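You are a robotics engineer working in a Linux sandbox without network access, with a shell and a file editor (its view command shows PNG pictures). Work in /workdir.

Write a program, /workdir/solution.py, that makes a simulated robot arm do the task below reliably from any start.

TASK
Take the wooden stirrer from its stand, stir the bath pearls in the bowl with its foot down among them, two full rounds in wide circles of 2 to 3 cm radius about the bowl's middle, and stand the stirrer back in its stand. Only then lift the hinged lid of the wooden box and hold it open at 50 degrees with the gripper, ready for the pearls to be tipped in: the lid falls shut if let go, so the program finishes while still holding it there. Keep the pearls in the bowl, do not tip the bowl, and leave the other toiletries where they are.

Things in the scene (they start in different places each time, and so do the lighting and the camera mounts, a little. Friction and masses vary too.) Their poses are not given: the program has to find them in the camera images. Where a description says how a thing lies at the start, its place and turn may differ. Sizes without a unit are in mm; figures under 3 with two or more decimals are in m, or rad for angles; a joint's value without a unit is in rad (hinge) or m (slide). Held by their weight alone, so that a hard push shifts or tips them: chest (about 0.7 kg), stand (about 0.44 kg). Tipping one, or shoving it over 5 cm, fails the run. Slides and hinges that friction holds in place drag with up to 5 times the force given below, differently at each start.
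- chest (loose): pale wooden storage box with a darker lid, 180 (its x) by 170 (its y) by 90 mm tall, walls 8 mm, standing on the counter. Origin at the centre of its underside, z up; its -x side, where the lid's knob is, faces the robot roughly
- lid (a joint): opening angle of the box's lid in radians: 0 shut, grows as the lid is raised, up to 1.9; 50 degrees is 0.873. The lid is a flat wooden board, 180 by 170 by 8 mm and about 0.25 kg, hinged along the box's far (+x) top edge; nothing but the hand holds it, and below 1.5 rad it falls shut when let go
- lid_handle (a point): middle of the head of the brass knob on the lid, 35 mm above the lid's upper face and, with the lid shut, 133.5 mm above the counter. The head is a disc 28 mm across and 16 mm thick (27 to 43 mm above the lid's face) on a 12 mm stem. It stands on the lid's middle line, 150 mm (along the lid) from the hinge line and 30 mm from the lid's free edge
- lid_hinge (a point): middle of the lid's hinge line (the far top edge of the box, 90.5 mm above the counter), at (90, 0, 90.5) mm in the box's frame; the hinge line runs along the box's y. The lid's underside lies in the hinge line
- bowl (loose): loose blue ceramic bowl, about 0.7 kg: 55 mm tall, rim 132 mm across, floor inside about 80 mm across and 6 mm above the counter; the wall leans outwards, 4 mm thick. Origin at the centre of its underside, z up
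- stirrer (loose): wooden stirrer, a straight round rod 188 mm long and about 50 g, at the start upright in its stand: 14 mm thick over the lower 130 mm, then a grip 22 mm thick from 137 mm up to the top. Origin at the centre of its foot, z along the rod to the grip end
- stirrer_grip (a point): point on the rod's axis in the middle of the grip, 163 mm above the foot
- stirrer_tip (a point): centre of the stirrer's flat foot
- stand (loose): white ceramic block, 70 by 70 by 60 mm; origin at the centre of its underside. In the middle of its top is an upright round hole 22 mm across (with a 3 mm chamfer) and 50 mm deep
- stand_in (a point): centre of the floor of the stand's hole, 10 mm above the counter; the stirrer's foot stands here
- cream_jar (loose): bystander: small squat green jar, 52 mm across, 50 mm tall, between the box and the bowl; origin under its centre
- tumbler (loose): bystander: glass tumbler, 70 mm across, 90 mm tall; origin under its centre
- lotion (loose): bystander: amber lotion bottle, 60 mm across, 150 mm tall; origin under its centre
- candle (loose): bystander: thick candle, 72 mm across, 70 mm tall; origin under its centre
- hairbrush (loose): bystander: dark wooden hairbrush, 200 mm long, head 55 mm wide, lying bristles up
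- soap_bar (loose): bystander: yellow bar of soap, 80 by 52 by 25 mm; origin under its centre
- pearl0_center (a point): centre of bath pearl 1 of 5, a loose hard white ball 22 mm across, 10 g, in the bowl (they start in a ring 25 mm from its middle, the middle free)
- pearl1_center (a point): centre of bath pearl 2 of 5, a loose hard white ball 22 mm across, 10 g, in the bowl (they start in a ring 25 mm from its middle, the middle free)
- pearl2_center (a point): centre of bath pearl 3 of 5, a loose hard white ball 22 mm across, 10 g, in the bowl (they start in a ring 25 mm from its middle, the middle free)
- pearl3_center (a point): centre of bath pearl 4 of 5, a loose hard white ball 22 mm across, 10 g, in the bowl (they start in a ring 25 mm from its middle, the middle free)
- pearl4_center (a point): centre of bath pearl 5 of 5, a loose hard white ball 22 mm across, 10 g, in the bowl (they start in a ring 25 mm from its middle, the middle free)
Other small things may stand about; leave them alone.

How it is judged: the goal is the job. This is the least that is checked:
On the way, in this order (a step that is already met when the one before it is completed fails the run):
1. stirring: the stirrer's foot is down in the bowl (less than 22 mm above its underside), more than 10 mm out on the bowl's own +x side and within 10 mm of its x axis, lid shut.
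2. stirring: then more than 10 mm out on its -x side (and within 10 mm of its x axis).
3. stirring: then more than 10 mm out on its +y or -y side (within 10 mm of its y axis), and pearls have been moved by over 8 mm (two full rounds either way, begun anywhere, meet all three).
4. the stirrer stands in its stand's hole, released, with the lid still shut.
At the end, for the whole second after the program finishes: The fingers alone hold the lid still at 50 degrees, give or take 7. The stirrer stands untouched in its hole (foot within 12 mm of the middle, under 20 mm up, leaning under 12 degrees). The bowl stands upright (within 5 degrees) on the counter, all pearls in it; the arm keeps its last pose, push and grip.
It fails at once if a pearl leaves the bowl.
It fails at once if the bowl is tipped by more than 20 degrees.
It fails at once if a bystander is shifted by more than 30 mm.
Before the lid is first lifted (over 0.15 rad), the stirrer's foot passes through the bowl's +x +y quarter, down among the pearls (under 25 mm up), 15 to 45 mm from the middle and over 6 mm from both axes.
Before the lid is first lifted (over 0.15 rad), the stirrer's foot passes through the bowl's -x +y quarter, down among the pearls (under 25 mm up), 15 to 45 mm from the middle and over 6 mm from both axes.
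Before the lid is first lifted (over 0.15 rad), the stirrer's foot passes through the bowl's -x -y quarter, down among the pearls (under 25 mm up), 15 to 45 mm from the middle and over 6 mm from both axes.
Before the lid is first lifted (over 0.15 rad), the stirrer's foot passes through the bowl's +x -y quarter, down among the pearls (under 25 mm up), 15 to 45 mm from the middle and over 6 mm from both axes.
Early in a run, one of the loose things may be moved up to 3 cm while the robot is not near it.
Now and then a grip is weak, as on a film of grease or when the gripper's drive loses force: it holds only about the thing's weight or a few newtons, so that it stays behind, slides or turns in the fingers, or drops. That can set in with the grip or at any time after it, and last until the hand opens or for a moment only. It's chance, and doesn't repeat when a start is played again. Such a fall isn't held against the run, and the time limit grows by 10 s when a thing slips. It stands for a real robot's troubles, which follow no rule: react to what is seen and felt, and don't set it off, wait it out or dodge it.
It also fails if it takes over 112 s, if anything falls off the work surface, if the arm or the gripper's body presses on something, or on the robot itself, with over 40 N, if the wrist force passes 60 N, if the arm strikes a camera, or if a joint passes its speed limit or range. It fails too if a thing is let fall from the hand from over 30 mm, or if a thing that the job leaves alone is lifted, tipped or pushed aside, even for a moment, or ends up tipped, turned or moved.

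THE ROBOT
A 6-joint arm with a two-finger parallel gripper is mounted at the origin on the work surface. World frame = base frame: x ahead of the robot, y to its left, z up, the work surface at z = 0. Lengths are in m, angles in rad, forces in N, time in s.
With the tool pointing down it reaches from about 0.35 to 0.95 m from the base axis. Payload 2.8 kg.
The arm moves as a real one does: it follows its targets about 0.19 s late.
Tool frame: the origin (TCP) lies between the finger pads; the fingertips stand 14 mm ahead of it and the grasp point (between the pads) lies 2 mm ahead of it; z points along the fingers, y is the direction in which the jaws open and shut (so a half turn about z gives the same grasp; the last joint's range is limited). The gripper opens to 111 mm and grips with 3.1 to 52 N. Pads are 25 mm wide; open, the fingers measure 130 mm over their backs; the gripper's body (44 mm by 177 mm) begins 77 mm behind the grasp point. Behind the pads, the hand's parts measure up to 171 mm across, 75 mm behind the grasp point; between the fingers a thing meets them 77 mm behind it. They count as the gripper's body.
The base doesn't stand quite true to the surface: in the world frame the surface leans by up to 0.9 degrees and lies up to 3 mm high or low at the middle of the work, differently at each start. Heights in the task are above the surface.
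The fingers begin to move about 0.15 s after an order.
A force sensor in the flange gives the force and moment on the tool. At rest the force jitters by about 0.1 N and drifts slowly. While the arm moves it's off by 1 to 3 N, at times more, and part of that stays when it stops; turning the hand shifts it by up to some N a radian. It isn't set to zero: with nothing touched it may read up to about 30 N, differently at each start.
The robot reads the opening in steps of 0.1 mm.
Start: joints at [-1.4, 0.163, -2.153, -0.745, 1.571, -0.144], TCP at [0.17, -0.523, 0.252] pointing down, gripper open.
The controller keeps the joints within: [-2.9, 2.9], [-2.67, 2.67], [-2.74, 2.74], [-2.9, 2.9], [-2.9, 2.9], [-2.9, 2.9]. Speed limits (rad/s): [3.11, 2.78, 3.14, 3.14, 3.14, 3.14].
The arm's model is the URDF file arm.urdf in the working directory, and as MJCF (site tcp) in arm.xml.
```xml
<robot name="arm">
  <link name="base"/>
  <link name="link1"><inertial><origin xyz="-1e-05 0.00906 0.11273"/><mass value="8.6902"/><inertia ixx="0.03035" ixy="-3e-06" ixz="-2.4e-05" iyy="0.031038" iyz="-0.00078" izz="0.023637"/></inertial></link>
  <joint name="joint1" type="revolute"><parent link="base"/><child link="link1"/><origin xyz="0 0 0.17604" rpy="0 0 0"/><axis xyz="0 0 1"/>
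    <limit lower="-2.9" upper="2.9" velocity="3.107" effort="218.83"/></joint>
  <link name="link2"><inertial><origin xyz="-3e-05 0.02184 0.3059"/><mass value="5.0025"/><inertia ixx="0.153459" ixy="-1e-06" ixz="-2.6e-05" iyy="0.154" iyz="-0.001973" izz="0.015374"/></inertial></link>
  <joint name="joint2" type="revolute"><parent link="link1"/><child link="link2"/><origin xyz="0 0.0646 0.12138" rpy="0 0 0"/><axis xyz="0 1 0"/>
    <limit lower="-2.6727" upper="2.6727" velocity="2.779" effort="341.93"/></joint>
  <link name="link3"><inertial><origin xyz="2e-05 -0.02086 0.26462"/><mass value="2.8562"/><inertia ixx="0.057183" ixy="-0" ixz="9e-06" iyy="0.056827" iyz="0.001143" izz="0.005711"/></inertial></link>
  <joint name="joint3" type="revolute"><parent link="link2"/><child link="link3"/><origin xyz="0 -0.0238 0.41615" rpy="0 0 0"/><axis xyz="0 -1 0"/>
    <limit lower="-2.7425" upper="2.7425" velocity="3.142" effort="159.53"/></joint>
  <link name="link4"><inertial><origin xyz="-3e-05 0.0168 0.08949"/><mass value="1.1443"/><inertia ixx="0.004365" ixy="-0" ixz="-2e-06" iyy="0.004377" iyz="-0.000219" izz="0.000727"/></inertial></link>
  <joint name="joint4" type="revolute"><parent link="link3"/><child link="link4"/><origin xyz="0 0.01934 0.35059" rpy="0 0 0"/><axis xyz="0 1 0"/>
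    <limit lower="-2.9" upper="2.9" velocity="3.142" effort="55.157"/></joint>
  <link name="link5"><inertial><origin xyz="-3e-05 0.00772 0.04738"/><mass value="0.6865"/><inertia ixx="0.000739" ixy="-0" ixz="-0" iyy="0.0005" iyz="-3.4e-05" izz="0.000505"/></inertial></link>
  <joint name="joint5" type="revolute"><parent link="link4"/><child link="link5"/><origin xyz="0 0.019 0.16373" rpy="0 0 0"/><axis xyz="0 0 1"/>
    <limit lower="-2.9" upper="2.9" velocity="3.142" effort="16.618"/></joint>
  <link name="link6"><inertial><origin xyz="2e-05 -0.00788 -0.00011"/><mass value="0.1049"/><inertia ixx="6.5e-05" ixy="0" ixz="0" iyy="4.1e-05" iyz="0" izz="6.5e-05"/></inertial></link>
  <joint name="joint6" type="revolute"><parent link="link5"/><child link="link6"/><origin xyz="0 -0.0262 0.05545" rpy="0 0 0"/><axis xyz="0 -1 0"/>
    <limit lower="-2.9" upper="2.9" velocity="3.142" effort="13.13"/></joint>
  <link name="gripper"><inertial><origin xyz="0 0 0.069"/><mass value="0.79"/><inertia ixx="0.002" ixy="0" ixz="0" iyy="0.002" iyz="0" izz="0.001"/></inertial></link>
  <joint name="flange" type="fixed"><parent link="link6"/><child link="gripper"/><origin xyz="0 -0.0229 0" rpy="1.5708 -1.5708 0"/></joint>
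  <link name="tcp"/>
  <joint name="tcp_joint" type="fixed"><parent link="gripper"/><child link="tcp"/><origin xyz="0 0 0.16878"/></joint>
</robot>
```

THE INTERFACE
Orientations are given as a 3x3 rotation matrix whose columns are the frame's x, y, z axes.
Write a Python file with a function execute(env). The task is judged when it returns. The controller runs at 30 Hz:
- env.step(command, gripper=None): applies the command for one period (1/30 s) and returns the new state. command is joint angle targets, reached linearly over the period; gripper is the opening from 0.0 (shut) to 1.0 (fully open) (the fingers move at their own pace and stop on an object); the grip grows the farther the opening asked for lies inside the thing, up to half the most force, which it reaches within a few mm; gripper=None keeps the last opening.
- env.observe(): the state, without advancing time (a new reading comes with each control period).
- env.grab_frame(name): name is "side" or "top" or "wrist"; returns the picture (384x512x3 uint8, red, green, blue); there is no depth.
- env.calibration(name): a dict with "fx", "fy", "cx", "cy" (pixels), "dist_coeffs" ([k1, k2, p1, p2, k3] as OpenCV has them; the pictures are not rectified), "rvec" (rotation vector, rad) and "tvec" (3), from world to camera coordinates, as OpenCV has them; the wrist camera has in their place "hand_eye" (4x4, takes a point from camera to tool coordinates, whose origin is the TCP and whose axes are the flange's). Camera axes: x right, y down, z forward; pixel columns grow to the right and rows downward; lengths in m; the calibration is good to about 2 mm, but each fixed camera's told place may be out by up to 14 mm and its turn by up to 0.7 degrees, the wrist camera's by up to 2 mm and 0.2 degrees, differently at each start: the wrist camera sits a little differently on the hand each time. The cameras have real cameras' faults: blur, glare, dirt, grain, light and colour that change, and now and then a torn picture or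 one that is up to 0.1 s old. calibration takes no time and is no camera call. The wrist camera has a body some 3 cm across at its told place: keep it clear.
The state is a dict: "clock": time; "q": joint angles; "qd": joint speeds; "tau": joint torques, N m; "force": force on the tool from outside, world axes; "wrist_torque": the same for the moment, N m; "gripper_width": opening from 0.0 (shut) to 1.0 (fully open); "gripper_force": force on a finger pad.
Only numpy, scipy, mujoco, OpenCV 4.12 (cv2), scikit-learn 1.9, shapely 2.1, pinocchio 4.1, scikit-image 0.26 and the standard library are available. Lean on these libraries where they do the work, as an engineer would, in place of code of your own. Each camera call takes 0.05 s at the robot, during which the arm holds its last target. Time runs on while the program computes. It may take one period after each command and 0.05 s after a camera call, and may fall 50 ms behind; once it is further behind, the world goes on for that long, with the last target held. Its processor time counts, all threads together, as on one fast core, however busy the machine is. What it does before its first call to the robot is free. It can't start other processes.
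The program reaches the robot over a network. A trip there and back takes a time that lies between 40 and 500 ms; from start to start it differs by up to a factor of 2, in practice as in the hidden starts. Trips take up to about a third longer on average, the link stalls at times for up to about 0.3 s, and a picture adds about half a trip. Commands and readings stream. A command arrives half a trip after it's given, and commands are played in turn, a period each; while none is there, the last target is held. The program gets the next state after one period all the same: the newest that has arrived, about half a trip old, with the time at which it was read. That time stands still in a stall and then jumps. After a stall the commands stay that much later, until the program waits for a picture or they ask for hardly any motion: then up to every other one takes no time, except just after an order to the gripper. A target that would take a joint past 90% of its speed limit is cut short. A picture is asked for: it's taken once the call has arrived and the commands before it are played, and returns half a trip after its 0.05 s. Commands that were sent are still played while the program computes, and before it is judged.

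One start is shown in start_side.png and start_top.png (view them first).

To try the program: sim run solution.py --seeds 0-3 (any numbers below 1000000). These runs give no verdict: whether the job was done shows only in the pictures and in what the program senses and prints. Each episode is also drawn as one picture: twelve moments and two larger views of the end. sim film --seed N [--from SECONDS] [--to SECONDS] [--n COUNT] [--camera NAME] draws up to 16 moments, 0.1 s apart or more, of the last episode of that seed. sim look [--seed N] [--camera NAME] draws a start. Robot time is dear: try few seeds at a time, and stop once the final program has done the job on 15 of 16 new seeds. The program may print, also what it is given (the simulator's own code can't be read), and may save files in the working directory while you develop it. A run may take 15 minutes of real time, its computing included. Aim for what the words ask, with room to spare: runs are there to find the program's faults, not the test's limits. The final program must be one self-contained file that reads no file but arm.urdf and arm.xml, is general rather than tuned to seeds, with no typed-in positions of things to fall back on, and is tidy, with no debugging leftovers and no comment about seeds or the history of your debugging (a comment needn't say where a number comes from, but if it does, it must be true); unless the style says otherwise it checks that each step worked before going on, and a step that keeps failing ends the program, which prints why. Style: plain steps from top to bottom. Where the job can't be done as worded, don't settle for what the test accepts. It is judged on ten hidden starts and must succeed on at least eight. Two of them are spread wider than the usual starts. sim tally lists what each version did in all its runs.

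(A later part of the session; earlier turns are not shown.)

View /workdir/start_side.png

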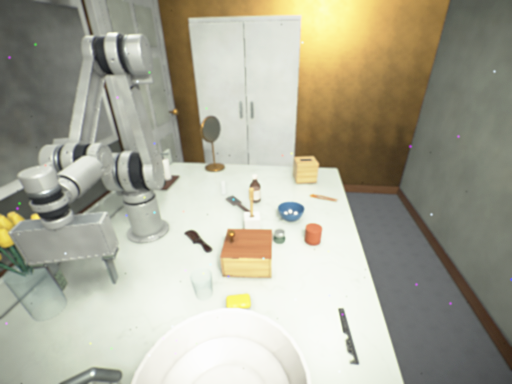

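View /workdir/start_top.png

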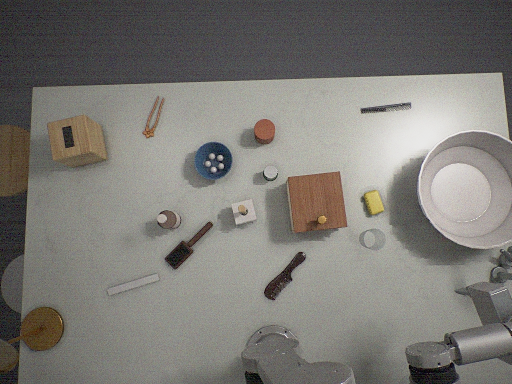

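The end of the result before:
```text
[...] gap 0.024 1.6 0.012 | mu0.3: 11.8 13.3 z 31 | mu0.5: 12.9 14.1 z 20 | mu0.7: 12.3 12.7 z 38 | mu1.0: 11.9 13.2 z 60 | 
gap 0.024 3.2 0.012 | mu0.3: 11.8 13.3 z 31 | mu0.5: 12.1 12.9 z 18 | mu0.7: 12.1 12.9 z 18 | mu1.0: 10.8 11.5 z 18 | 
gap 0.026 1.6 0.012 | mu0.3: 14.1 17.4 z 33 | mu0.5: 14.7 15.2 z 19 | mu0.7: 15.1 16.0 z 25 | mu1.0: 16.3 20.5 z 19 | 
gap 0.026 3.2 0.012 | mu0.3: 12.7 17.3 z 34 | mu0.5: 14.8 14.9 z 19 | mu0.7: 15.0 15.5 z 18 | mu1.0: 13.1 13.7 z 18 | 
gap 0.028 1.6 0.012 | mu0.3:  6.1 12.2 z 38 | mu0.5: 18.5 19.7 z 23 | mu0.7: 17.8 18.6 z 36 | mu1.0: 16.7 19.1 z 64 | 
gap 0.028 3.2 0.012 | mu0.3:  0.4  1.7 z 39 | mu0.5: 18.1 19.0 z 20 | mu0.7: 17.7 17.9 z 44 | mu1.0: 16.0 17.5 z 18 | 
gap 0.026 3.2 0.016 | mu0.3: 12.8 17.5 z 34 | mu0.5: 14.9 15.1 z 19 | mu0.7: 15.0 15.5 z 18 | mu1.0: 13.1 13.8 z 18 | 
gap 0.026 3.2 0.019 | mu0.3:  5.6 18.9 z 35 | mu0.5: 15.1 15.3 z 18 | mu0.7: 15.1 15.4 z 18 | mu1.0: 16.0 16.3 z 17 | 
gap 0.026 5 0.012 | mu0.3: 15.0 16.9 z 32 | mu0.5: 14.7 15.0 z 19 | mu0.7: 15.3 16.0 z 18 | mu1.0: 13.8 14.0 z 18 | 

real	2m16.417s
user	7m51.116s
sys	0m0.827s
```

```bash
cd /workdir; cat > dev/stirsim2.py <<'E'
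from stirsim import *
def run2(a):
    R,T,lean,h,mu,seed=a;rng=np.random.default_rng(seed);ph=rng.uniform(0,6.3)
    m=build(mu,.3,ph);d=mujoco.MjData(m);d.qpos[-1]=h;off=rng.normal(0,.0015,2);mx=0;zm=0;t0=.6*T;rel=[];by=rng.uniform(0,6.3)
    while d.time<t0+2.15*T:
        t=d.time;r=R*ease(min(t/t0,1));an=2*np.pi*t/T
        d.ctrl[:]=[off[0]+r*np.cos(an),off[1]+r*np.sin(an),h];mujoco.mj_step(m,d,10)
        mx=max(mx,np.hypot(*d.qpos[:2]));zm=max(zm,d.qpos[9:42:7].max())
        if t>t0: rel.append(complex(*(d.qpos[-3:-1]-d.qpos[:2]))*np.exp(1j*by)*1000)
    rel=np.array(rel);r=abs(rel)
    q=min(((r>15)&(r<45)&(sx*rel.real>6)&(sy*rel.imag>6)).sum() for sx in(1,-1) for sy in (1,-1))*.02
    return mx*1000,zm*1000,r.min(),r.mean(),r.max(),((r>20)&(r<30)).mean(),q
if __name__=='__main__':
  np.set_printoptions(precision=2,suppress=True,linewidth=200)
  with Pool(4) as P:
    for R,h in ((.021,.013),(.0225,.013),(.024,.013),(.026,.013),(.030,.013),(.024,.0215)):
        for mu in (.2,.35,.7):
            r=np.array(P.map(run2,[(R,3.2,0,h,mu,s) for s in range(8)]));print(R,h,mu,r.mean(0),'max shift',r[:,0].max().round(1),'min quarter time',r[:,-1].min(),flush=True)
E
cd dev; python3 stirsim2.py
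```

```text
0.021 0.013 0.2 [ 0.15 31.49 18.91 21.06 23.02  0.78  0.88] max shift 1.1 min quarter time 0.72
0.021 0.013 0.35 [ 8.35 19.39 15.85 18.29 23.27  0.14  0.82] max shift 10.6 min quarter time 0.58
0.021 0.013 0.7 [ 8.69 17.52 15.91 17.65 21.62  0.07  0.85] max shift 11.3 min quarter time 0.8200000000000001
0.0225 0.013 0.2 [ 0.09 31.51 20.38 22.57 24.58  0.94  0.94] max shift 0.6 min quarter time 0.8
0.0225 0.013 0.35 [11.03 19.54 14.3  20.41 30.32  0.26  0.58] max shift 14.3 min quarter time 0.4
0.0225 0.013 0.7 [10.86 17.6  15.9  18.09 23.71  0.14  0.84] max shift 13.1 min quarter time 0.8
0.024 0.013 0.2 [ 0.01 24.98 21.84 24.07 26.12  0.98  0.97] max shift 0.0 min quarter time 0.84
0.024 0.013 0.35 [13.87 19.9  13.27 21.93 35.32  0.22  0.51] max shift 17.1 min quarter time 0.38
0.024 0.013 0.7 [13.52 17.69 15.91 18.59 26.04  0.2   0.83] max shift 15.6 min quarter time 0.76
0.026 0.013 0.2 [ 0.   21.34 23.86 26.07 28.12  0.98  1.02] max shift 0.0 min quarter time 0.88
0.026 0.013 0.35 [16.34 21.68 15.42 22.94 36.48  0.24  0.73] max shift 19.5 min quarter time 0.64
0.026 0.013 0.7 [16.71 18.63 15.38 19.56 29.23  0.23  0.73] max shift 18.8 min quarter time 0.42
0.03 0.013 0.2 [ 0.18 18.89 27.77 30.08 32.23  0.48  1.11] max shift 1.4 min quarter time 1.0
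0.03 0.013 0.35 [14.17 22.68 20.99 28.27 34.41  0.33  1.08] max shift 26.0 min quarter time 0.8
0.03 0.013 0.7 [22.16 22.7  15.36 21.82 33.08  0.23  0.71] max shift 23.6 min quarter time 0.46
0.024 0.0215 0.2 [ 9.03 17.09 16.39 24.04 31.83  0.63  0.86] max shift 16.5 min quarter time 0.48
0.024 0.0215 0.35 [12.84 17.31 14.08 21.21 30.9   0.26  0.63] max shift 15.4 min quarter time 0.4
0.024 0.0215 0.7 [11.89 17.03 13.16 18.6  23.07  0.26  0.66] max shift 13.7 min quarter time 0.5
```

```bash
cd /workdir; cat > dev/relrad.py <<'E'
"""foot position relative to the bowl, from wrist film frames; first frame must have the foot at the middle"""
import sys,subprocess,cv2,numpy as np
seed,a,b=sys.argv[1],float(sys.argv[2]),float(sys.argv[3]);C=[]
for t in np.arange(a,b,3.2):
    o=subprocess.run(f'sim film --seed {seed} --from {t} --to {t+3} --n 16 --camera wrist',shell=True,capture_output=True,text=True).stdout
    im=cv2.imread(o.split()[-1]).astype(float)
    for i in range(16):
        f=im[225*(i//4):225*(i//4+1),300*(i%4):300*(i%4+1)];m=((f[...,0]-f[...,2])>8).astype(np.uint8)
        m=cv2.morphologyEx(m,cv2.MORPH_OPEN,np.ones((2,2)));P=np.argwhere(m)[:,::-1];P=P[np.linalg.norm(P-np.median(P,0),axis=1)<55]
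        H=cv2.convexHull(P.astype(np.int32))[:,0].astype(float);H=H[H[:,1]<128]
        s=np.linalg.lstsq(np.c_[2*H,np.ones(len(H))],(H**2).sum(1),rcond=None)[0];C.append([s[0],s[1],np.sqrt(s[2]+s[0]**2+s[1]**2)])
C=np.array(C);d=(C[:,:2]-C[0,:2])*65/np.median(C[:,2])
print(np.round(np.hypot(*d.T)).astype(int))
E
python3 dev/relrad.py 0 21.4 31
```

```text
[ 0  0  0  0  0  2  8 12 18 20 24 21 23 26 23 19 20 21 19 23 24 22 23 25
 27 32 35 36 37 39 40 40 35 32 29 23 18 15 17 21 23 28 33 34 37 38 40 40
 35 30 19 10  6 10 11 12 12 12 14 19 25 27 30 66]
```

```bash
cd /workdir; cat > dev/t.py <<'E'
from lib import *
V,log=load(sys.argv[1])
T=np.array([l[2]['clock'] for l in log]);C=np.array([l[0] for l in log]);Q=np.array([l[2]['q'] for l in log])
m=np.where((T>22.5)&(T<26.8))[0]
for j in (0,1,2,3,5):
    best=min(((np.median(abs(np.interp(m-d,np.arange(len(T)),C[:,j])-Q[m,j])),d) for d in np.arange(5,18,.25)))
    e=np.interp(m-best[1],np.arange(len(T)),C[:,j])-Q[m,j];print(j,best,e.min(),e.max())
m=np.where((T>51)&(T<53))[0]
for i in m[::4]: print(T[i].round(2),C[i-11]-C[m[0]],Q[i]-Q[m[0]])
E
cd dev; python3 t.py 5cf0
```

```text
Traceback (most recent call last):
  File "/workdir/dev/t.py", line 1, in <module>
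    from lib import *
  File "/workdir/dev/lib.py", line 3, in <module>
    from probe1 import fk
  File "/workdir/dev/probe1.py", line 3, in <module>
    m=mujoco.MjModel.from_xml_path('arm.xml');d=mujoco.MjData(m)
ValueError: ParseXML: Error opening file 'arm.xml'
```

```bash
cd /workdir; python3 dev/t.py 5cf0
```

```text
0 (np.float64(0.0005969801542494158), np.float64(9.75)) -0.006178292854675027 0.006071086400467551
1 (np.float64(0.0005063474009215918), np.float64(9.75)) -0.006559885962286183 0.00656458459714121
2 (np.float64(0.0008638278575741065), np.float64(9.75)) -0.00614566426824692 0.006254161591324525
3 (np.float64(0.0005603815158630177), np.float64(10.0)) -0.006676303939678885 0.006549246288638733
5 (np.float64(0.00041340342991916246), np.float64(9.75)) -0.0019755273669706253 0.002183816373213132
51.02 [ 0. -0. -0. -0. -0.  0.] [0. 0. 0. 0. 0. 0.]
51.15 [ 0. -0. -0. -0. -0.  0.] [-0. -0.  0. -0.  0.  0.]
51.28 [ 0. -0. -0. -0. -0.  0.] [-0. -0. -0. -0.  0.  0.]
51.42 [-0.     -0.0001  0.0001  0.0003  0.     -0.    ] [-0.  0.  0.  0.  0.  0.]
51.55 [-0.0003 -0.0018  0.0011  0.0043  0.0006 -0.0003] [-0.     -0.0001  0.0002  0.0006 -0.     -0.    ]
51.68 [-0.0012 -0.0066  0.0043  0.0162  0.0024 -0.0011] [-0.0017 -0.0039  0.0019  0.0116  0.0027 -0.    ]
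51.82 [-0.003  -0.0157  0.0105  0.039   0.0057 -0.0026] [-0.004  -0.0142  0.0081  0.0418  0.0064 -0.0011]
51.95 [-0.0058 -0.0296  0.0205  0.0747  0.011  -0.0051] [-0.0072 -0.0284  0.0179  0.0853  0.0123 -0.0037]
52.08 [-0.0097 -0.0479  0.0353  0.1244  0.0183 -0.0086] [-0.0114 -0.0467  0.0331  0.1407  0.0205 -0.0076]
52.22 [-0.0147 -0.0696  0.0555  0.1882  0.0275 -0.0134] [-0.0167 -0.0689  0.0551  0.2085  0.0302 -0.0128]
52.35 [-0.0208 -0.0932  0.0818  0.2652  0.0387 -0.0195] [-0.0231 -0.0924  0.0835  0.2888  0.0417 -0.0193]
52.48 [-0.0279 -0.1164  0.1149  0.3538  0.0515 -0.0269] [-0.0305 -0.115   0.1188  0.3799  0.0548 -0.0272]
52.62 [-0.0359 -0.1375  0.155   0.452   0.0656 -0.0358] [-0.0387 -0.1347  0.161   0.4798  0.069  -0.0366]
52.75 [-0.0446 -0.1542  0.2021  0.5575  0.0805 -0.0461] [-0.0475 -0.1496  0.2101  0.5861  0.084  -0.0472]
52.88 [-0.0538 -0.165   0.2561  0.6677  0.0958 -0.0576] [-0.0567 -0.1583  0.2658  0.6966  0.0992 -0.0591]
```

```bash
cd /workdir; python3 - <<'E'
s=open('solution.py').read()
s=s[:s.index("# ---------------------------------------------------------------- finding things")]
def rep(a,b):
    global s
    assert s.count(a)==1,a
    s=s.replace(a,b)
rep("JOINT_SPEED = 1.6\n","JOINT_SPEED = np.array([1.7, 1.6, 1.7, 2.0, 2.0, 2.3])\n")
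rep("GRASP_AHEAD = 0.002\n","GRASP_AHEAD = 0.002\nFIRM_GRIP = 10.0  # N on a pad\n")
rep("STIR_RADIUS = 0.026\nSTIR_HEIGHT = 0.012 ","STIR_RADIUS = 0.024\nSTIR_HEIGHT = 0.013 ")
rep("LID_ANGLE = np.radians(50)\n","LID_ANGLE = np.radians(50)\nAPPROACH_OPENING = 0.06\nSLIP = 0.004  # a shift of the stirrer in the fingers that calls for a fresh grip\n")
rep("KNOB_WIDTH = 0.028\n","KNOB_WIDTH = 0.028\nLID_THICKNESS = 0.008\n")
rep('''def rod_outline(eye''','''def lid_outline(eye):
    """The two sides and the free edge of the lid's upper face, in a frame on the hinge line."""
    length, width = BOX_SIZE[:2]
    points, tangents, outward = [], [], []
    for middle, along, out, span in (([-length / 2, width / 2], X, Y, length), ([-length / 2, -width / 2], X, -Y, length),
                                     ([-length, 0], Y, -X, width)):
        for s in np.linspace(-0.45, 0.45, 24):
            points.append([*middle, LID_THICKNESS] + s * span * along)
            tangents.append(along)
            outward.append(out)
    return np.array(points), np.array(tangents), np.array(outward)


def rod_outline(eye''')
rep('''def fit_outline(views, guess, outline, spread, sign=1, reaches=(8, 4, 3)):''','''def fit_outline(views, guess, outline, spread, sign=1, pivot=(0, 0, 0), reaches=(8, 4, 3)):''')
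rep('''three shifts and three turns in the thing's frame.
''','''three shifts and three turns about `pivot`, in the thing's frame.
''')
rep('''        return guess @ Pose(x[:3] * spread[:3], turn(x[3:] * spread[3:]))
''','''        change = x * spread
        rotation = turn(change[3:])
        return guess @ Pose(change[:3] + pivot - rotation @ pivot, rotation)
''')
rep('''    """How much each foot and axis looks like the stirrer: wood on the rod and none beside it."""''','''    """How much each foot and axis looks like the stirrer: wood on the rod, none beside or beyond it."""''')
rep('''        count = count + seen.sum(axis=1)
    return total / np.maximum(count, 0.7 * len(heights) * len(views))
''','''        count = count + seen.sum(axis=1)

        tops = feet + ROD_LENGTH * axes
        upward = unit(view.project(tops) - view.project(feet))
        ends = [(tops, GRIP_RADIUS, upward)] + ([] if hidden_below else [(feet, SHAFT_RADIUS, -upward)])
        for end, radius, onward in ends:
            rim = radius * np.cross(across[:, 0], axes)
            near, far = view.project(end + rim), view.project(end - rim)
            tip = np.where(((near - far) * onward).sum(axis=1, keepdims=True) > 0, near, far)
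            wood, seen = view.read(view.wood, tip[:, None] + np.array([[-2.5], [2.5]]) * onward[:, None])
            total = total + 2 * (wood[:, 0] - wood[:, 1]) * seen.all(axis=1)
            count = count + 2
    return total / np.maximum(count, 0.8 * len(heights) * len(views))


def search_standing_rod(views, feet):
    feet = feet.reshape(-1, 3)
    scores = rod_scores(views, feet, np.tile(Z, (len(feet), 1)), IN_HOLE)
    return rod_pose(feet[scores.argmax()], Z), scores.max()


def improve_rod(views, rod, scatter, rng):
    """Random local search over the places of the stirrer's two ends."""
    ends = np.array([rod.p, rod.apply(ROD_LENGTH * Z)])
    for spread in scatter * np.array([1, 1, 0.6, 0.4, 0.25]):
        tries = ends + rng.normal(0, spread, (400, 2, 3))
        tries += rng.normal(0, 2 * spread, (400, 1, 1)) * unit(ends[1] - ends[0])
        tries[0] = ends
        tries[..., 2] = np.maximum(tries[..., 2], 0.002)
        tries[1::3] = tries[1::3, ::-1]
        axes = unit(tries[:, 1] - tries[:, 0])
        feet = tries.mean(axis=1) - ROD_LENGTH / 2 * axes
        scores = rod_scores(views, feet, axes)
        best = scores.argmax()
        ends = np.array([feet[best], feet[best] + ROD_LENGTH * axes[best]])
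    return rod_pose(feet[best], axes[best]), scores[best]


def search_fallen_rod(views, area, rng):
    """Best rod through the wood-coloured points above `area`, with one end resting low down."""
    points = (area[:, :, None] + np.outer(np.arange(0.008, 0.11, 0.010), Z)).reshape(-1, 3)
    misses = np.zeros(len(points))
    hits = np.zeros(len(points))
    for view in views:
        wood, seen = view.at(view.wood, points.reshape(len(area), -1, 3))
        hits += (seen & (wood > 0.4)).ravel()
        misses += (seen & (wood <= 0.4)).ravel()
        points_left = (hits >= 2) & (misses < hits / 2)
    points = points[points_left]
    if len(points) < 10:
        return None, 0.0
    a, b = points[rng.integers(len(points), size=(2, 40000))]
    axes = unit(b - a)
    length = np.linalg.norm(b - a, axis=1)
    feet = a - axes * (rng.random(len(a)) * (ROD_LENGTH - length))[:, None]
    lowest = np.minimum(feet[:, 2], feet[:, 2] + ROD_LENGTH * axes[:, 2])
    plausible = np.flatnonzero((length > 0.06) & (length < ROD_LENGTH) & (abs(lowest - 0.012) < 0.015))[:3000]
    if not len(plausible):
        return None, 0.0
    feet, axes = feet[plausible], axes[plausible]
    best = np.argsort(-rod_scores(views, feet, axes))[:3]
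    return max((improve_rod(views, rod_pose(feet[i], axes[i]), 0.004, rng) for i in best), key=lambda found: found[1])


def search_hole(view, mouth):
    """Best place near `mouth` for the stand's top: a dark round hole in the middle of a square."""
    step = 0.001
    area = plane_grid(mouth, 0.10, 0.10, step)
    grey, seen = view.at(view.grey, area)
    seen = cv2.erode((seen & (view.at(view.wood, area)[0] < 0.8)).astype(np.uint8), np.ones((5, 5)))
    slope = np.stack(np.gradient(np.log(grey + 10)), axis=-1) * seen[..., None]
    offsets = plane_grid(0, 0.05, 0.05, step)
    radius = np.linalg.norm(offsets, axis=2)

    def mean_over(layer, region):
        return cv2.filter2D(layer.astype(np.float32), -1, region / region.sum(), borderType=cv2.BORDER_REPLICATE)

    level = mean_over(grey, (radius > 0.017) & (radius < 0.028))
    darker = np.clip(1 - mean_over(grey, radius < 0.011) / level, 0, 1)
    rough = np.sqrt(np.maximum(mean_over(grey ** 2, (radius > 0.017) & (radius < 0.028)) - level ** 2, 0)) / level
    hole = darker / (darker + 2 * rough + 0.05)
    square = np.zeros_like(hole)
    for yaw in np.radians(np.arange(0, 90, 3)):
        R = turn(yaw * Z)
        local = abs(offsets @ R)
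        sides = 0
        for i in (0, 1):
            edge = np.tanh(abs(slope @ R[:2, i]) / 0.015)
            on_side = (abs(local[..., i] - STAND_WIDTH / 2) < step) & (local[..., 1 - i] < STAND_WIDTH / 2 - 0.004)
            sides = sides + mean_over(edge, on_side) / 2
        square = np.maximum(square, sides)
    score = (hole + 0.5 * square) * (np.linalg.norm(area - mouth, axis=2) < 0.045)
    best = np.unravel_index(score.argmax(), score.shape)
    return area[best], hole[best]


def free_spot(views, bowl):
    """Offset from the bowl's middle of the nearest place where the foot comes down between the pearls."""
    step = 0.001
    offsets = plane_grid(0, 0.04, 0.04, step)
    floor = mean_colour(views, "blue", bowl.p + (BOWL_FLOOR + PEARL_RADIUS) * Z + offsets) > 0.45
    room = cv2.distanceTransform(floor.astype(np.uint8), cv2.DIST_L2, 5) * step
    radius = np.linalg.norm(offsets, axis=2)
    score = np.minimum(room, SHAFT_RADIUS + 0.004) - 0.1 * radius - (radius > STIR_RADIUS)
    return offsets.reshape(-1, 3)[score.argmax()]
''')
rep("BOWL_RADIUS, BOWL_HEIGHT","IN_HOLE = HOLE_DEPTH + 0.005  # length of the stirrer that the stand hides\nBOWL_RADIUS, BOWL_HEIGHT")
rep("        points_left = (hits >= 2) & (misses < hits / 2)\n    points = points[points_left]","    points = points[(hits >= 2) & (misses < hits / 2)]")
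rep('''                return q if (abs(q) < JOINT_RANGE - 0.01).all() else None
''','''                usual_posture = q[2] < -0.2 and 0.3 < q[4] < np.pi - 0.3
                return q if usual_posture and (abs(q) < JOINT_RANGE - 0.01).all() else None
''')
rep("1.875 * abs(change).max() / JOINT_SPEED","1.875 * abs(change / JOINT_SPEED).max()")
rep("abs(np.diff(path, axis=0)).max() / PERIOD / JOINT_SPEED","abs(np.diff(path, axis=0) / JOINT_SPEED).max() / PERIOD")
rep('''        if self.held_width and self.width < self.held_width - 0.010:
            self.held_width = None
            raise Slipped
''','''        if self.held_width and self.width < self.held_width / 2:
            self.held_width = None
            raise Slipped("it is gone from the fingers")
''')
rep('''        """Close on a thing of the given width and tell whether it is held."""''','''        """Close on a thing of the given width; from then on every step checks that it is still there."""''')
rep('''            return False
        self.held_width = self.width
        return True
''','''            raise Slipped(f"the fingers closed to {self.width * 1000:.0f} mm")
        self.held_width = self.width
''')
rep('''    """The fingers have lost what they held."""''','''    """A thing is not in the fingers as it should be; the step can be tried again."""''')
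rep('''    def step(self, q):''','''    @property
    def grips_firmly(self):
        return self.state["gripper_force"] > FIRM_GRIP

    def clearance(self, q, obstacles):
        """Rough distance from the hand and wrist to the obstacles and to low things on the counter."""
        tool = self.forward(q)
        body = tool.apply(grid([-0.022, 0.022], np.linspace(-0.089, 0.089, 7), [-0.075, -0.14]).reshape(-1, 3))
        camera = tool.apply(np.asarray(self.calibration["hand_eye"])[:3, 3])
        wrist = np.linspace(self.data.body("link4").xpos, self.data.body("link6").xpos, 5)
        fingers = tool.apply(grid([-0.013, 0.013], [-0.042, 0.042], [0.01, -0.02, -0.05]).reshape(-1, 3))
        parts = [(body, 0.0), (camera[None], 0.025), (wrist, 0.06)]
        room = min(points[:, 2].min() - radius - 0.06 for points, radius in parts)
        for points, radius in parts + [(fingers, 0.0)]:
            for pose, size in obstacles:
                beyond = abs(pose.inverse().apply(points) - size[2] / 2 * Z) - np.divide(size, 2)
                distance = np.linalg.norm(np.maximum(beyond, 0), axis=1) + np.minimum(beyond.max(axis=1), 0)
                room = min(room, distance.min() - radius)
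        return room

    def step(self, q):''')
s+='''# ---------------------------------------------------------------- finding things

@dataclass
class Scene:
    """What is known of the things, updated whenever one is seen again."""
    bowl: Pose
    box: Pose
    hole: np.ndarray  # centre of the floor of the stand's hole
    first_views: list

    def obstacles(self, stand_height=STAND_HEIGHT):
        level = np.eye(3)
        return [(self.box, BOX_SIZE),
                (self.box.shifted(self.box.R @ (KNOB * [1, 1, 0])), (KNOB_WIDTH, KNOB_WIDTH, KNOB[2] + 0.008)),
                (self.bowl, (1.8 * BOWL_RADIUS, 1.8 * BOWL_RADIUS, BOWL_HEIGHT)),
                (Pose(self.hole * [1, 1, 0], level), (STAND_WIDTH, STAND_WIDTH, stand_height))]


def heading_of(point):
    return np.arctan2(point[1], point[0])


def viewpoints(robot, place, height, offsets):
    """Tool-down poses at (outward, left) offsets from `place`, starting with the nearer end."""
    yaw = heading_of(place)
    poses = []
    for outward, left in offsets:
        p = place + turn(yaw * Z) @ [outward, left, 0]
        p[:2] *= np.clip(np.hypot(*p[:2]), 0.39, 0.85) / np.hypot(*p[:2])
        poses.append(Pose(np.array([p[0], p[1], height]), pointing_down(yaw)))
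    nearer_first = np.linalg.norm(poses[0].p - robot.aim.p) <= np.linalg.norm(poses[-1].p - robot.aim.p)
    return poses if nearer_first else poses[::-1]


def survey(robot):
    """Three pictures that cover the part of the counter in front of the robot."""
    return robot.look_from(Pose(np.array([x, y, 0.44]), pointing_down(0, 0.33))
                           for x, y in ((0.38, -0.20), (0.44, 0.0), (0.38, 0.20)))


def work_area(height, half_x=0.33, half_y=0.52):
    return plane_grid(np.array([0.56, 0.0, height]), half_x, half_y, 0.005)


def find_things(robot):
    for _ in range(3):
        views = survey(robot)
        bowl, bowl_score = search_bowl(views, work_area(BOWL_HEIGHT))
        box, box_score = search_box(views, work_area(BOX_SIZE[2]))
        rod, rod_score = search_standing_rod(views, work_area(STAND_HEIGHT - HOLE_DEPTH, 0.24, 0.40))
        robot.say(f"bowl at {bowl.p[:2].round(2)} ({bowl_score:.2f}), box at {box.p[:2].round(2)} ({box_score:.2f}), "
                  f"stirrer at {rod.p[:2].round(2)} ({rod_score:.2f})")
        if min(bowl_score, box_score, rod_score) > 0.3:
            return Scene(bowl, box, rod.p, views)
    raise Failed("the bowl, the box and the stirrer cannot all be made out")


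def locate_rod_in_stand(robot, scene):
    """The stirrer's pose if it is in the stand, else None."""
    views = robot.look_from(viewpoints(robot, scene.hole, 0.255, [(-0.02, -0.07), (-0.02, 0.07)]))
    guess, score = search_standing_rod(views, plane_grid(scene.hole, 0.045, 0.045, 0.003))
    if score < 0.2:
        return None
    rod, support = fit_outline(views, guess, partial(rod_outline, hidden_below=IN_HOLE),
                               (0.02, 0.02, 0.01, 0.15, 0.15, 0.001), pivot=ROD_GRIP_AT * Z, reaches=(14, 8, 4, 3))
    lean = np.degrees(np.arccos(rod.axis[2]))
    robot.say(f"stirrer's foot at {rod.p.round(4)}, leaning {lean:.1f} degrees (fit {support:.2f})")
    return rod if support > 0.45 and lean < 12 and abs(rod.p[2] - scene.hole[2]) < 0.012 else None


def locate_fallen_rod(robot, scene):
    """The stirrer's pose wherever it lies, or None."""
    rng = np.random.default_rng(0)
    views = survey(robot)
    for view, first in zip(views, scene.first_views):
        view.wood *= 1 - cv2.dilate(first.wood, np.ones((3, 3), np.uint8))
    rough, score = search_fallen_rod(views, work_area(0.0), rng)
    if score < 0.15:
        return None
    middle = rough.apply(ROD_LENGTH / 2 * Z)
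    robot.say(f"stirrer seen near {middle.round(2)} ({score:.2f})")
    views = robot.look_from(viewpoints(robot, middle, 0.27, [(-0.09, -0.07), (-0.01, 0.0), (-0.09, 0.07)]))
    rough, score = improve_rod(views, rough, 0.006, rng)
    other_way = rod_pose(rough.apply(ROD_LENGTH * Z), -rough.axis)
    rod, support = max((fit_outline(views, guess, rod_outline, (0.01, 0.01, 0.02, 0.1, 0.1, 0.001), pivot=ROD_LENGTH / 2 * Z)
                        for guess in (rough, other_way)), key=lambda fit: fit[1])
    robot.say(f"stirrer's foot at {rod.p.round(3)}, axis {rod.axis.round(2)} (fit {support:.2f})")
    return rod if support > 0.3 else None


def locate_rod_in_hand(view, expected, hidden_below=0.0):
    """The held stirrer's pose in the tool frame, or None. Between the pads it can slide and swing."""
    pinched = (GRASP_AHEAD * Z - expected.p) @ expected.axis
    pinch = expected.apply(pinched * Z)
    swings = np.radians(np.arange(-30, 30.1, 0.75)) if not hidden_below else [0.0]
    swing, slide = grid(swings, np.arange(-0.012, 0.036, 0.0015)).reshape(-1, 2).T
    axes = Rotation.from_rotvec(np.outer(swing, Y)).apply(expected.axis)
    feet = pinch - (pinched + slide)[:, None] * axes
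    scores = rod_scores([view], view.tool.apply(feet), axes @ view.tool.R.T, hidden_below)
    best = (scores - 0.3 * abs(swing) - 2 * abs(slide)).argmax()
    guess = view.tool @ Pose(feet[best], turn(swing[best] * Y) @ expected.R)
    rod, support = fit_outline([view], guess, partial(rod_outline, hidden_below=hidden_below),
                               (0.0001, 0.002, 0.003, 0.01, 0.002 if hidden_below else 0.03, 0.001),
                               pivot=(pinched + slide[best]) * Z, reaches=(6, 3))
    held = view.tool.inverse() @ rod
    print(f"   held foot {(1000*held.p).round(1)} grip {(1000*held.apply(ROD_GRIP_AT*Z)).round(1)} score {scores[best]:.2f} support {support:.2f}")
    return held if support > 0.4 else None


def locate_bowl(robot, scene):
    """Updates the scene; returns the pictures."""
    for _ in range(3):
        views = robot.look_from(viewpoints(robot, scene.bowl.p, CARRY_HEIGHT + ROD_GRIP_AT, [(-0.03, -0.06), (-0.03, 0.06)]))
        guess, _ = search_bowl(views, plane_grid(scene.bowl.p + BOWL_HEIGHT * Z, 0.14, 0.14, 0.003))
        bowl, support = fit_outline(views, guess, bowl_outline, (0.02, 0.02, 0.005, 0.003, 0.003, 0.001), sign=-1)
        if support > 0.5 and abs(bowl.p[2]) < 0.012:
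            robot.say(f"bowl at {bowl.p.round(4)} (fit {support:.2f})")
            scene.bowl = bowl
            return views
    raise Failed("the bowl cannot be made out")


def locate_hole(robot, scene):
    """Updates the scene; returns the picture."""
    for left in (0.0, 0.03, -0.03):
        view, = robot.look_from(viewpoints(robot, scene.hole, CARRY_HEIGHT + ROD_GRIP_AT, [(-0.055, left)]))
        mouth, score = search_hole(view, scene.hole + HOLE_DEPTH * Z)
        robot.say(f"stand's hole at {mouth[:2].round(4)} ({score:.2f}) was {scene.hole.round(4)}")
        if score > 0.35:
            scene.hole = mouth - HOLE_DEPTH * Z
            return view
    raise Failed("the stand's hole cannot be made out")


def locate_box(robot, scene):
    for _ in range(3):
        views = robot.look_from(viewpoints(robot, scene.box.p, 0.30, [(-0.06, -0.06), (-0.06, 0.06)]))
        rough, _ = search_box(views, plane_grid(scene.box.p + BOX_SIZE[2] * Z, 0.2, 0.2, 0.004))
        # The lid is nearly square, so the fit also has to decide between two turns.
        quarter = turn(np.copysign(np.pi / 2, -rough.yaw) * Z)
        fits = [fit_outline(views, Pose(rough.p, R), box_outline, (0.02, 0.02, 0.005, 0.004, 0.004, 0.2))
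                for R in (rough.R, quarter @ rough.R)]
        (_, other), (scene.box, support) = sorted(fits, key=lambda fit: fit[1])
        robot.say(f"box at {scene.box.p.round(4)}, turned {np.degrees(scene.box.yaw):.1f} degrees (fit {support:.2f} against {other:.2f})")
        if support > max(0.55, other + 0.1):
            return
    raise Failed("the box cannot be made out")


# ---------------------------------------------------------------- the stirrer

class Stirrer:
    """The stirrer in the hand: its pose in the tool frame, and whether the grip can still be trusted."""

    def __init__(self, robot, rod):
        self.robot = robot
        robot.grip(2 * GRIP_RADIUS)
        seen = robot.tool.inverse() @ rod
        # Closing the jaws has turned the rod into the pads' plane.
        axis = unit(seen.axis * [1, 0, 1])
        self.pose = Pose(seen.apply(ROD_GRIP_AT * Z) * [1, 0, 1] - ROD_GRIP_AT * axis,
                         np.column_stack([np.cross(Y, axis), Y, axis]))
        self.slipped = False

    def check(self, view=None, hidden_below=0.0):
        """Measure the pose anew and return how far the foot has shifted."""
        for _ in range(2):
            pose = locate_rod_in_hand(view or self.robot.picture(), self.pose, hidden_below)
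            if pose is not None:
                break
            view = None
        else:
            self.robot.say("the stirrer cannot be made out in the fingers")
            return 0.0
        shift = np.linalg.norm((pose.p - self.pose.p) * [1, 0, 1])
        self.pose = pose
        if shift > SLIP or not self.robot.grips_firmly:
            self.robot.say(f"weak grip: {shift * 1000:.0f} mm of slip, {self.robot.state['gripper_force']:.0f} N")
            self.slipped = True
        return shift

    @property
    def foot(self):
        return self.robot.aim.apply(self.pose.p)

    def upright_at(self, foot, yaw=None):
        """Tool pose that holds the stirrer upright with its foot at `foot`."""
        R = pointing_down(heading_of(foot) if yaw is None else yaw, np.arctan2(self.pose.axis[0], -self.pose.axis[2]))
        return Pose(foot - R @ self.pose.p, R)


def close_in(robot, grasp):
    if not robot.move(grasp, speed=0.1, force_limit=8):
        raise Slipped("the hand met something on the way down")
    robot.settle()


def take_from_stand(robot, rod):
    R = rod_pose(rod.p, rod.axis).R @ pointing_down(heading_of(rod.p))
    grasp = Pose(rod.apply((ROD_GRIP_AT + GRASP_AHEAD) * Z), R)
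    robot.opening = APPROACH_OPENING
    robot.move(grasp.shifted(0.065 * rod.axis))
    close_in(robot, grasp)
    stirrer = Stirrer(robot, rod)
    robot.move(grasp.shifted(0.02 * rod.axis), speed=0.1)
    stirrer.check(hidden_below=IN_HOLE - 0.02)
    if stirrer.slipped:
        robot.move(robot.aim.shifted(-max((stirrer.foot - rod.p) @ rod.axis - 0.003, 0) * rod.axis), speed=0.1)
        raise Slipped("the stirrer did not come along")
    robot.move(grasp.shifted(CARRY_HEIGHT * rod.axis), speed=0.2)
    return stirrer


def take_fallen(robot, scene, rod):
    """Grip the stirrer where it lies, slanting towards its foot as far as there is room."""
    towards_foot = heading_of(-rod.axis)
    options = []
    for skew, slant in np.radians(grid([0, -15, 15], [30, 20, 10, 0, -10]).reshape(-1, 2)):
        R = pointing_down(towards_foot + skew, slant)
        grasp = Pose(rod.apply((ROD_GRIP_AT - 0.004) * Z) - GRASP_AHEAD * R[:, 2] + 0.006 * Z, R)
        q = robot.solve(grasp)
        if q is not None and robot.solve(grasp.shifted(0.2 * Z)) is not None:
            room = robot.clearance(q, scene.obstacles())
            options.append((min(room, 0.015) + 0.01 * slant - 0.1 * abs(skew), grasp))
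    if not options:
        raise Failed("the stirrer lies out of reach")
    _, grasp = max(options, key=lambda option: option[0])
    robot.opening = 0.05
    robot.swing(grasp.shifted(0.2 * Z))
    robot.move(grasp.shifted(0.03 * Z), speed=0.15, force_limit=8)
    close_in(robot, grasp)
    stirrer = Stirrer(robot, rod)
    robot.move(grasp.shifted(0.03 * Z), speed=0.1)
    robot.rise(0.28)
    return stirrer


def stir_round(robot, stirrer, middle, lead_in):
    """Ease out onto the circle about `middle` over `lead_in` turns, then go once all the way round."""
    start, offset = robot.aim, stirrer.foot - middle
    radius, angle = np.hypot(*offset[:2]), heading_of(offset)
    turns = lead_in + 1.05
    duration = turns * ROUND_TIME + 0.4
    clock = np.arange(PERIOD, duration, PERIOD)
    progress = np.cumsum(np.minimum(1, np.minimum(clock, duration - clock) / 0.4))
    for done in turns * progress / progress[-1]:
        blend = ease(min(done / lead_in, 1.0))
        spoke = (radius + blend * (STIR_RADIUS - radius)) * turn((angle + 2 * np.pi * done) * Z) @ X
        robot.step_to(start.shifted(spoke - offset + (1 - blend) * offset[2] * Z))


def stir(robot, scene, stirrer):
    """Two full rounds; returns whether they were done without the stirrer slipping."""
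    views = locate_bowl(robot, scene)
    stirrer.check(views[-1])
    if stirrer.slipped:
        return False
    first_middle = scene.bowl.p
    entry = first_middle + free_spot(views, scene.bowl)
    robot.move(stirrer.upright_at(entry + (CARRY_HEIGHT - 0.03) * Z))
    robot.move(stirrer.upright_at(entry + 0.036 * Z))
    done = robot.move(stirrer.upright_at(entry + STIR_HEIGHT * Z), speed=0.04, force_limit=5)
    if not done:
        robot.say("the foot came down on something")
    for lead_in in (0.6, 0.2) if done else ():
        # Pinched pearls nudge the bowl. The circle follows it, but only so far that the bowl cannot wander off.
        drift = (scene.bowl.p - first_middle) * [1, 1, 0]
        middle = first_middle + unit(drift) * min(np.linalg.norm(drift), 0.006)
        stir_round(robot, stirrer, middle + STIR_HEIGHT * Z, lead_in)
        view = robot.picture()
        bowl, support = fit_outline([view], scene.bowl, bowl_outline, (0.02, 0.02, 0.0002, 0.001, 0.001, 0.001),
                                    sign=-1, reaches=(16, 8, 3))
        if support > 0.5:
            scene.bowl = bowl
        stirrer.check(view)
        robot.say(f"went round once; the bowl is {np.linalg.norm(scene.bowl.p - first_middle) * 1000:.0f} mm from its place")
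        if stirrer.slipped:
            done = False
            break
    leave_bowl(robot, scene, stirrer)
    return done


def leave_bowl(robot, scene, stirrer):
    """Lift the stirrer out. If it has slipped, first make sure that it comes along at all."""
    for _ in range(2 if stirrer.slipped else 0):
        robot.move(robot.aim.shifted(0.008 * Z), speed=0.1)
        if stirrer.check() < SLIP:
            break
        robot.say("the stirrer stays behind: gripping it afresh where it stands")
        robot.move(stirrer.upright_at(np.r_[stirrer.foot[:2], scene.bowl.p[2] + BOWL_FLOOR + 0.001]), speed=0.1)
        robot.settle()
        robot.release(2 * GRIP_RADIUS + 0.012)
        robot.grip(2 * GRIP_RADIUS)
        stirrer.check()
    robot.move(robot.aim.shifted((CARRY_HEIGHT - stirrer.foot[2]) * Z), speed=0.2)


def put_back(robot, scene, stirrer):
    stirrer.check(locate_hole(robot, scene))
    hole = scene.hole

    def merit(yaw):
        low = stirrer.upright_at(hole, yaw)
        joints = [robot.solve(pose) for pose in (low, low.shifted(CARRY_HEIGHT * Z), low.shifted(-0.06 * low.axis))]
        if any(q is None for q in joints):
            return -np.inf
        return min(robot.clearance(joints[0], scene.obstacles()), 0.04) - 0.01 * abs(yaw - heading_of(hole))

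    yaw = max(heading_of(hole) + np.radians(np.arange(-120, 121, 20)), key=merit)
    robot.swing(stirrer.upright_at(hole + (CARRY_HEIGHT - 0.01) * Z, yaw))
    for nudge in 0.005 * np.array([0 * X, X, -X, Y, -Y]):
        robot.move(stirrer.upright_at(hole + nudge + (HOLE_DEPTH + 0.012) * Z, yaw))
        if stirrer.check() > SLIP:
            robot.move(stirrer.upright_at(hole + nudge + (HOLE_DEPTH + 0.012) * Z, yaw))
        if robot.move(stirrer.upright_at(hole + nudge + (HOLE_DEPTH - 0.007) * Z, yaw), speed=0.03, force_limit=5):
            break
        robot.say("the foot missed the hole")
    else:
        raise Failed("the stirrer does not go into its stand")
    robot.move(stirrer.upright_at(hole + 0.004 * Z, yaw), speed=0.07, force_limit=8)
    robot.release(APPROACH_OPENING)
    robot.move(robot.aim.shifted(-0.06 * robot.aim.axis))
    robot.rise(0.24)


def let_go(robot):
    robot.release(APPROACH_OPENING)
    robot.rise(0.26)


def stir_and_put_back(robot, scene):
    stirred = False
    for _ in range(7):
        rod = locate_rod_in_stand(robot, scene)
        if rod is not None and stirred:
            robot.say("the pearls are stirred and the stirrer stands in its stand")
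            return
        try:
            if rod is not None:
                scene.hole = rod.apply(HOLE_DEPTH / 2 * Z) - HOLE_DEPTH / 2 * Z
                stirrer = take_from_stand(robot, rod)
                stirred = stir(robot, scene, stirrer)
            else:
                robot.say("the stirrer is not in its stand")
                rod = locate_fallen_rod(robot, scene)
                if rod is None:
                    continue
                stirrer = take_fallen(robot, scene, rod)
            put_back(robot, scene, stirrer)
        except Slipped as trouble:
            robot.say(f"lost the stirrer: {trouble}")
            let_go(robot)
    raise Failed("the stirring could not be finished with the stirrer back in its stand")


# ---------------------------------------------------------------- the lid

def lid_at(box, angle):
    """The lid's frame, on the hinge line."""
    return box @ Pose(HINGE, turn(angle * Y))


def choose_knob_grasp(robot, scene):
    """Tool pose in the lid's frame, slanted so that the arm has room over the lid's whole swing."""
    obstacles = scene.obstacles(stand_height=scene.hole[2] + ROD_LENGTH)[2:]
    options = []
    for slant in np.radians(np.arange(-10, 31, 5)):
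        R = pointing_down(0, slant)
        grasp = Pose(KNOB - HINGE - GRASP_AHEAD * R[:, 2], R)
        joints = [robot.solve(lid_at(scene.box, angle) @ grasp) for angle in np.linspace(0, LID_ANGLE, 4)]
        if all(q is not None for q in joints):
            room = min(robot.clearance(q, obstacles) for q in joints)
            elbow_bend = -joints[-1][2]
            options.append((min(room, 0.03) + 0.02 * min(elbow_bend, 0.9) - 0.005 * abs(slant), grasp))
    if not options:
        raise Failed("the lid's knob is out of reach")
    return max(options, key=lambda option: option[0])[1]


def swing_lid(robot, box, grasp, start, stop):
    for s in eased_steps(0.5 + 3.5 * abs(stop - start)):
        robot.step_to(lid_at(box, start + s * (stop - start)) @ grasp)


def lid_angle_seen(robot, box):
    """The lid's opening angle, fitted to a picture, when it ought to be fully raised."""
    lid, support = fit_outline([robot.picture()], lid_at(box, LID_ANGLE), lid_outline,
                               (0.003, 0.004, 0.002, 0.01, 0.1, 0.04), reaches=(14, 8, 3))
    normal = box.R.T @ lid.axis
    angle = np.arctan2(normal[0], normal[2])
    robot.say(f"lid at {np.degrees(angle):.1f} degrees (fit {support:.2f}), grip {robot.state['gripper_force']:.0f} N")
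    return angle if support > 0.4 else np.nan


def hold_lid_open(robot, scene):
    for _ in range(4):
        locate_box(robot, scene)
        grasp = choose_knob_grasp(robot, scene)
        shut = lid_at(scene.box, 0) @ grasp
        try:
            robot.opening = APPROACH_OPENING
            robot.swing(shut.shifted(0.11 * Z))
            close_in(robot, shut)
            robot.grip(KNOB_WIDTH)
            swing_lid(robot, scene.box, grasp, 0, LID_ANGLE)
            angles = [lid_angle_seen(robot, scene.box)]
            for _ in range(3):
                robot.hold(0.2)
                angles.append(lid_angle_seen(robot, scene.box))
                still = abs(angles[-1] - angles[-2]) < np.radians(0.6)
                if still and abs(angles[-1] - LID_ANGLE) < np.radians(3.5) and robot.grips_firmly:
                    return
            robot.say("the lid is not held as it should be: lowering it for a fresh grip")
            swing_lid(robot, scene.box, grasp, LID_ANGLE, np.radians(5))
        except Slipped as trouble:
            robot.say(f"lost the knob: {trouble}")
        let_go(robot)
    raise Failed("the lid could not be held open")


def execute(env):
    robot = Robot(env)
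    try:
        scene = find_things(robot)
        stir_and_put_back(robot, scene)
        hold_lid_open(robot, scene)
        robot.say("done: holding the lid open")
    except Failed as reason:
        robot.say(f"giving up: {reason}")
'''
rep("from dataclasses import dataclass\n","from dataclasses import dataclass\nfrom functools import partial\n")
open('solution.py','w').write(s)
E
cat > dev/t.py <<'E'
from lib import *
V,log=load('5cf0')
rod=rod_pose([0.4476,-0.0554,0.0087],unit(np.array([.002,-.002,1])))
seen=V[5].tool.inverse()@rod;axis=unit(seen.axis*[1,0,1]);h=Pose(seen.apply(.163*Z)*[1,0,1]-.163*axis,np.column_stack([np.cross(Y,axis),Y,axis]));print(h.p)
t=time.process_time();h=locate_rod_in_hand(V[6],h,.025);print(time.process_time()-t)
for i in range(7,13): h=locate_rod_in_hand(V[i],h)
for dx,ds in ((.1,0),(-.1,0),(0,-.008),(.15,-.015)):
    g=h@Pose(.163*Z+turn(dx*Y)@((-.163-ds)*Z),turn(dx*Y));locate_rod_in_hand(V[10],g)
t=time.process_time();print(search_hole(V[11],rod.p+.05*Z+[.02,.01,0]),time.process_time()-t)
print(free_spot(V[7:9],Pose(np.array([.6185,-.1937,-.0028]),np.eye(3))))
box=Pose(np.array([.5004,.2467,.0002]),turn(-.036*Z))
for i,a in((17,0),(18,0),(19,50),(19,54),(19,46)):
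    lid,s=fit_outline([V[i]],lid_at(box,np.radians(a)),lid_outline,(0.003, 0.004, 0.002, 0.01, 0.1, 0.04), reaches=(14, 8, 3));print(i,a,np.degrees(np.arctan2(*(box.R.T@lid.axis)[[0,2]])),lid.p-box.apply(HINGE),s)
E
python3 dev/t.py
```

```text
[0.0001 0.     0.165 ]
   held foot [ -9.9  -1.8 164.1] grip [-0.   0.   1.4] score 0.98 support 0.98
0.06072187699999976
   held foot [ -1.6  -0.9 165.7] grip [-0.1  0.1  2.7] score 1.00 support 0.77
   held foot [ -2.   -1.4 165.9] grip [-0.2  0.3  2.9] score 1.00 support 0.84
   held foot [ -1.4  -0.9 165.9] grip [-0.2  0.1  2.9] score 1.00 support 0.98
   held foot [ -1.5  -0.8 165.9] grip [-0.2  0.3  3. ] score 1.00 support 0.98
   held foot [ -2.2  -1.  165.9] grip [-0.2  0.1  2.9] score 1.00 support 0.98
   held foot [ -1.4  -1.1 165.5] grip [-0.3  0.3  2.5] score 0.94 support 0.95
   held foot [ -1.6  -0.8 166.1] grip [-0.3  0.3  3.1] score 1.00 support 0.98
   held foot [ -1.5  -0.8 166. ] grip [-0.2  0.3  3. ] score 1.00 support 0.98
   held foot [ -1.5  -0.8 166.1] grip [-0.3  0.4  3.1] score 1.00 support 0.98
   held foot [ -1.6  -0.8 166.2] grip [-0.4  0.3  3.2] score 1.00 support 0.98
(array([ 0.4466, -0.0544,  0.0587]), np.float32(0.9008891)) 0.5300718449999997
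[0. 0. 0.]
17 0 0.049534573121845914 [0.0007 0.0007 0.0005] 0.9310344827586207
18 0 0.011408445221175909 [0.0006 0.0004 0.0009] 0.9322033898305084
19 50 47.46100095783396 [0.0062 0.0004 0.0033] 0.9322033898305084
19 54 47.46355389155244 [0.0062 0.0004 0.0033] 0.9322033898305084
19 46 47.4559573038027 [0.0062 0.0004 0.0033] 0.9322033898305084
```

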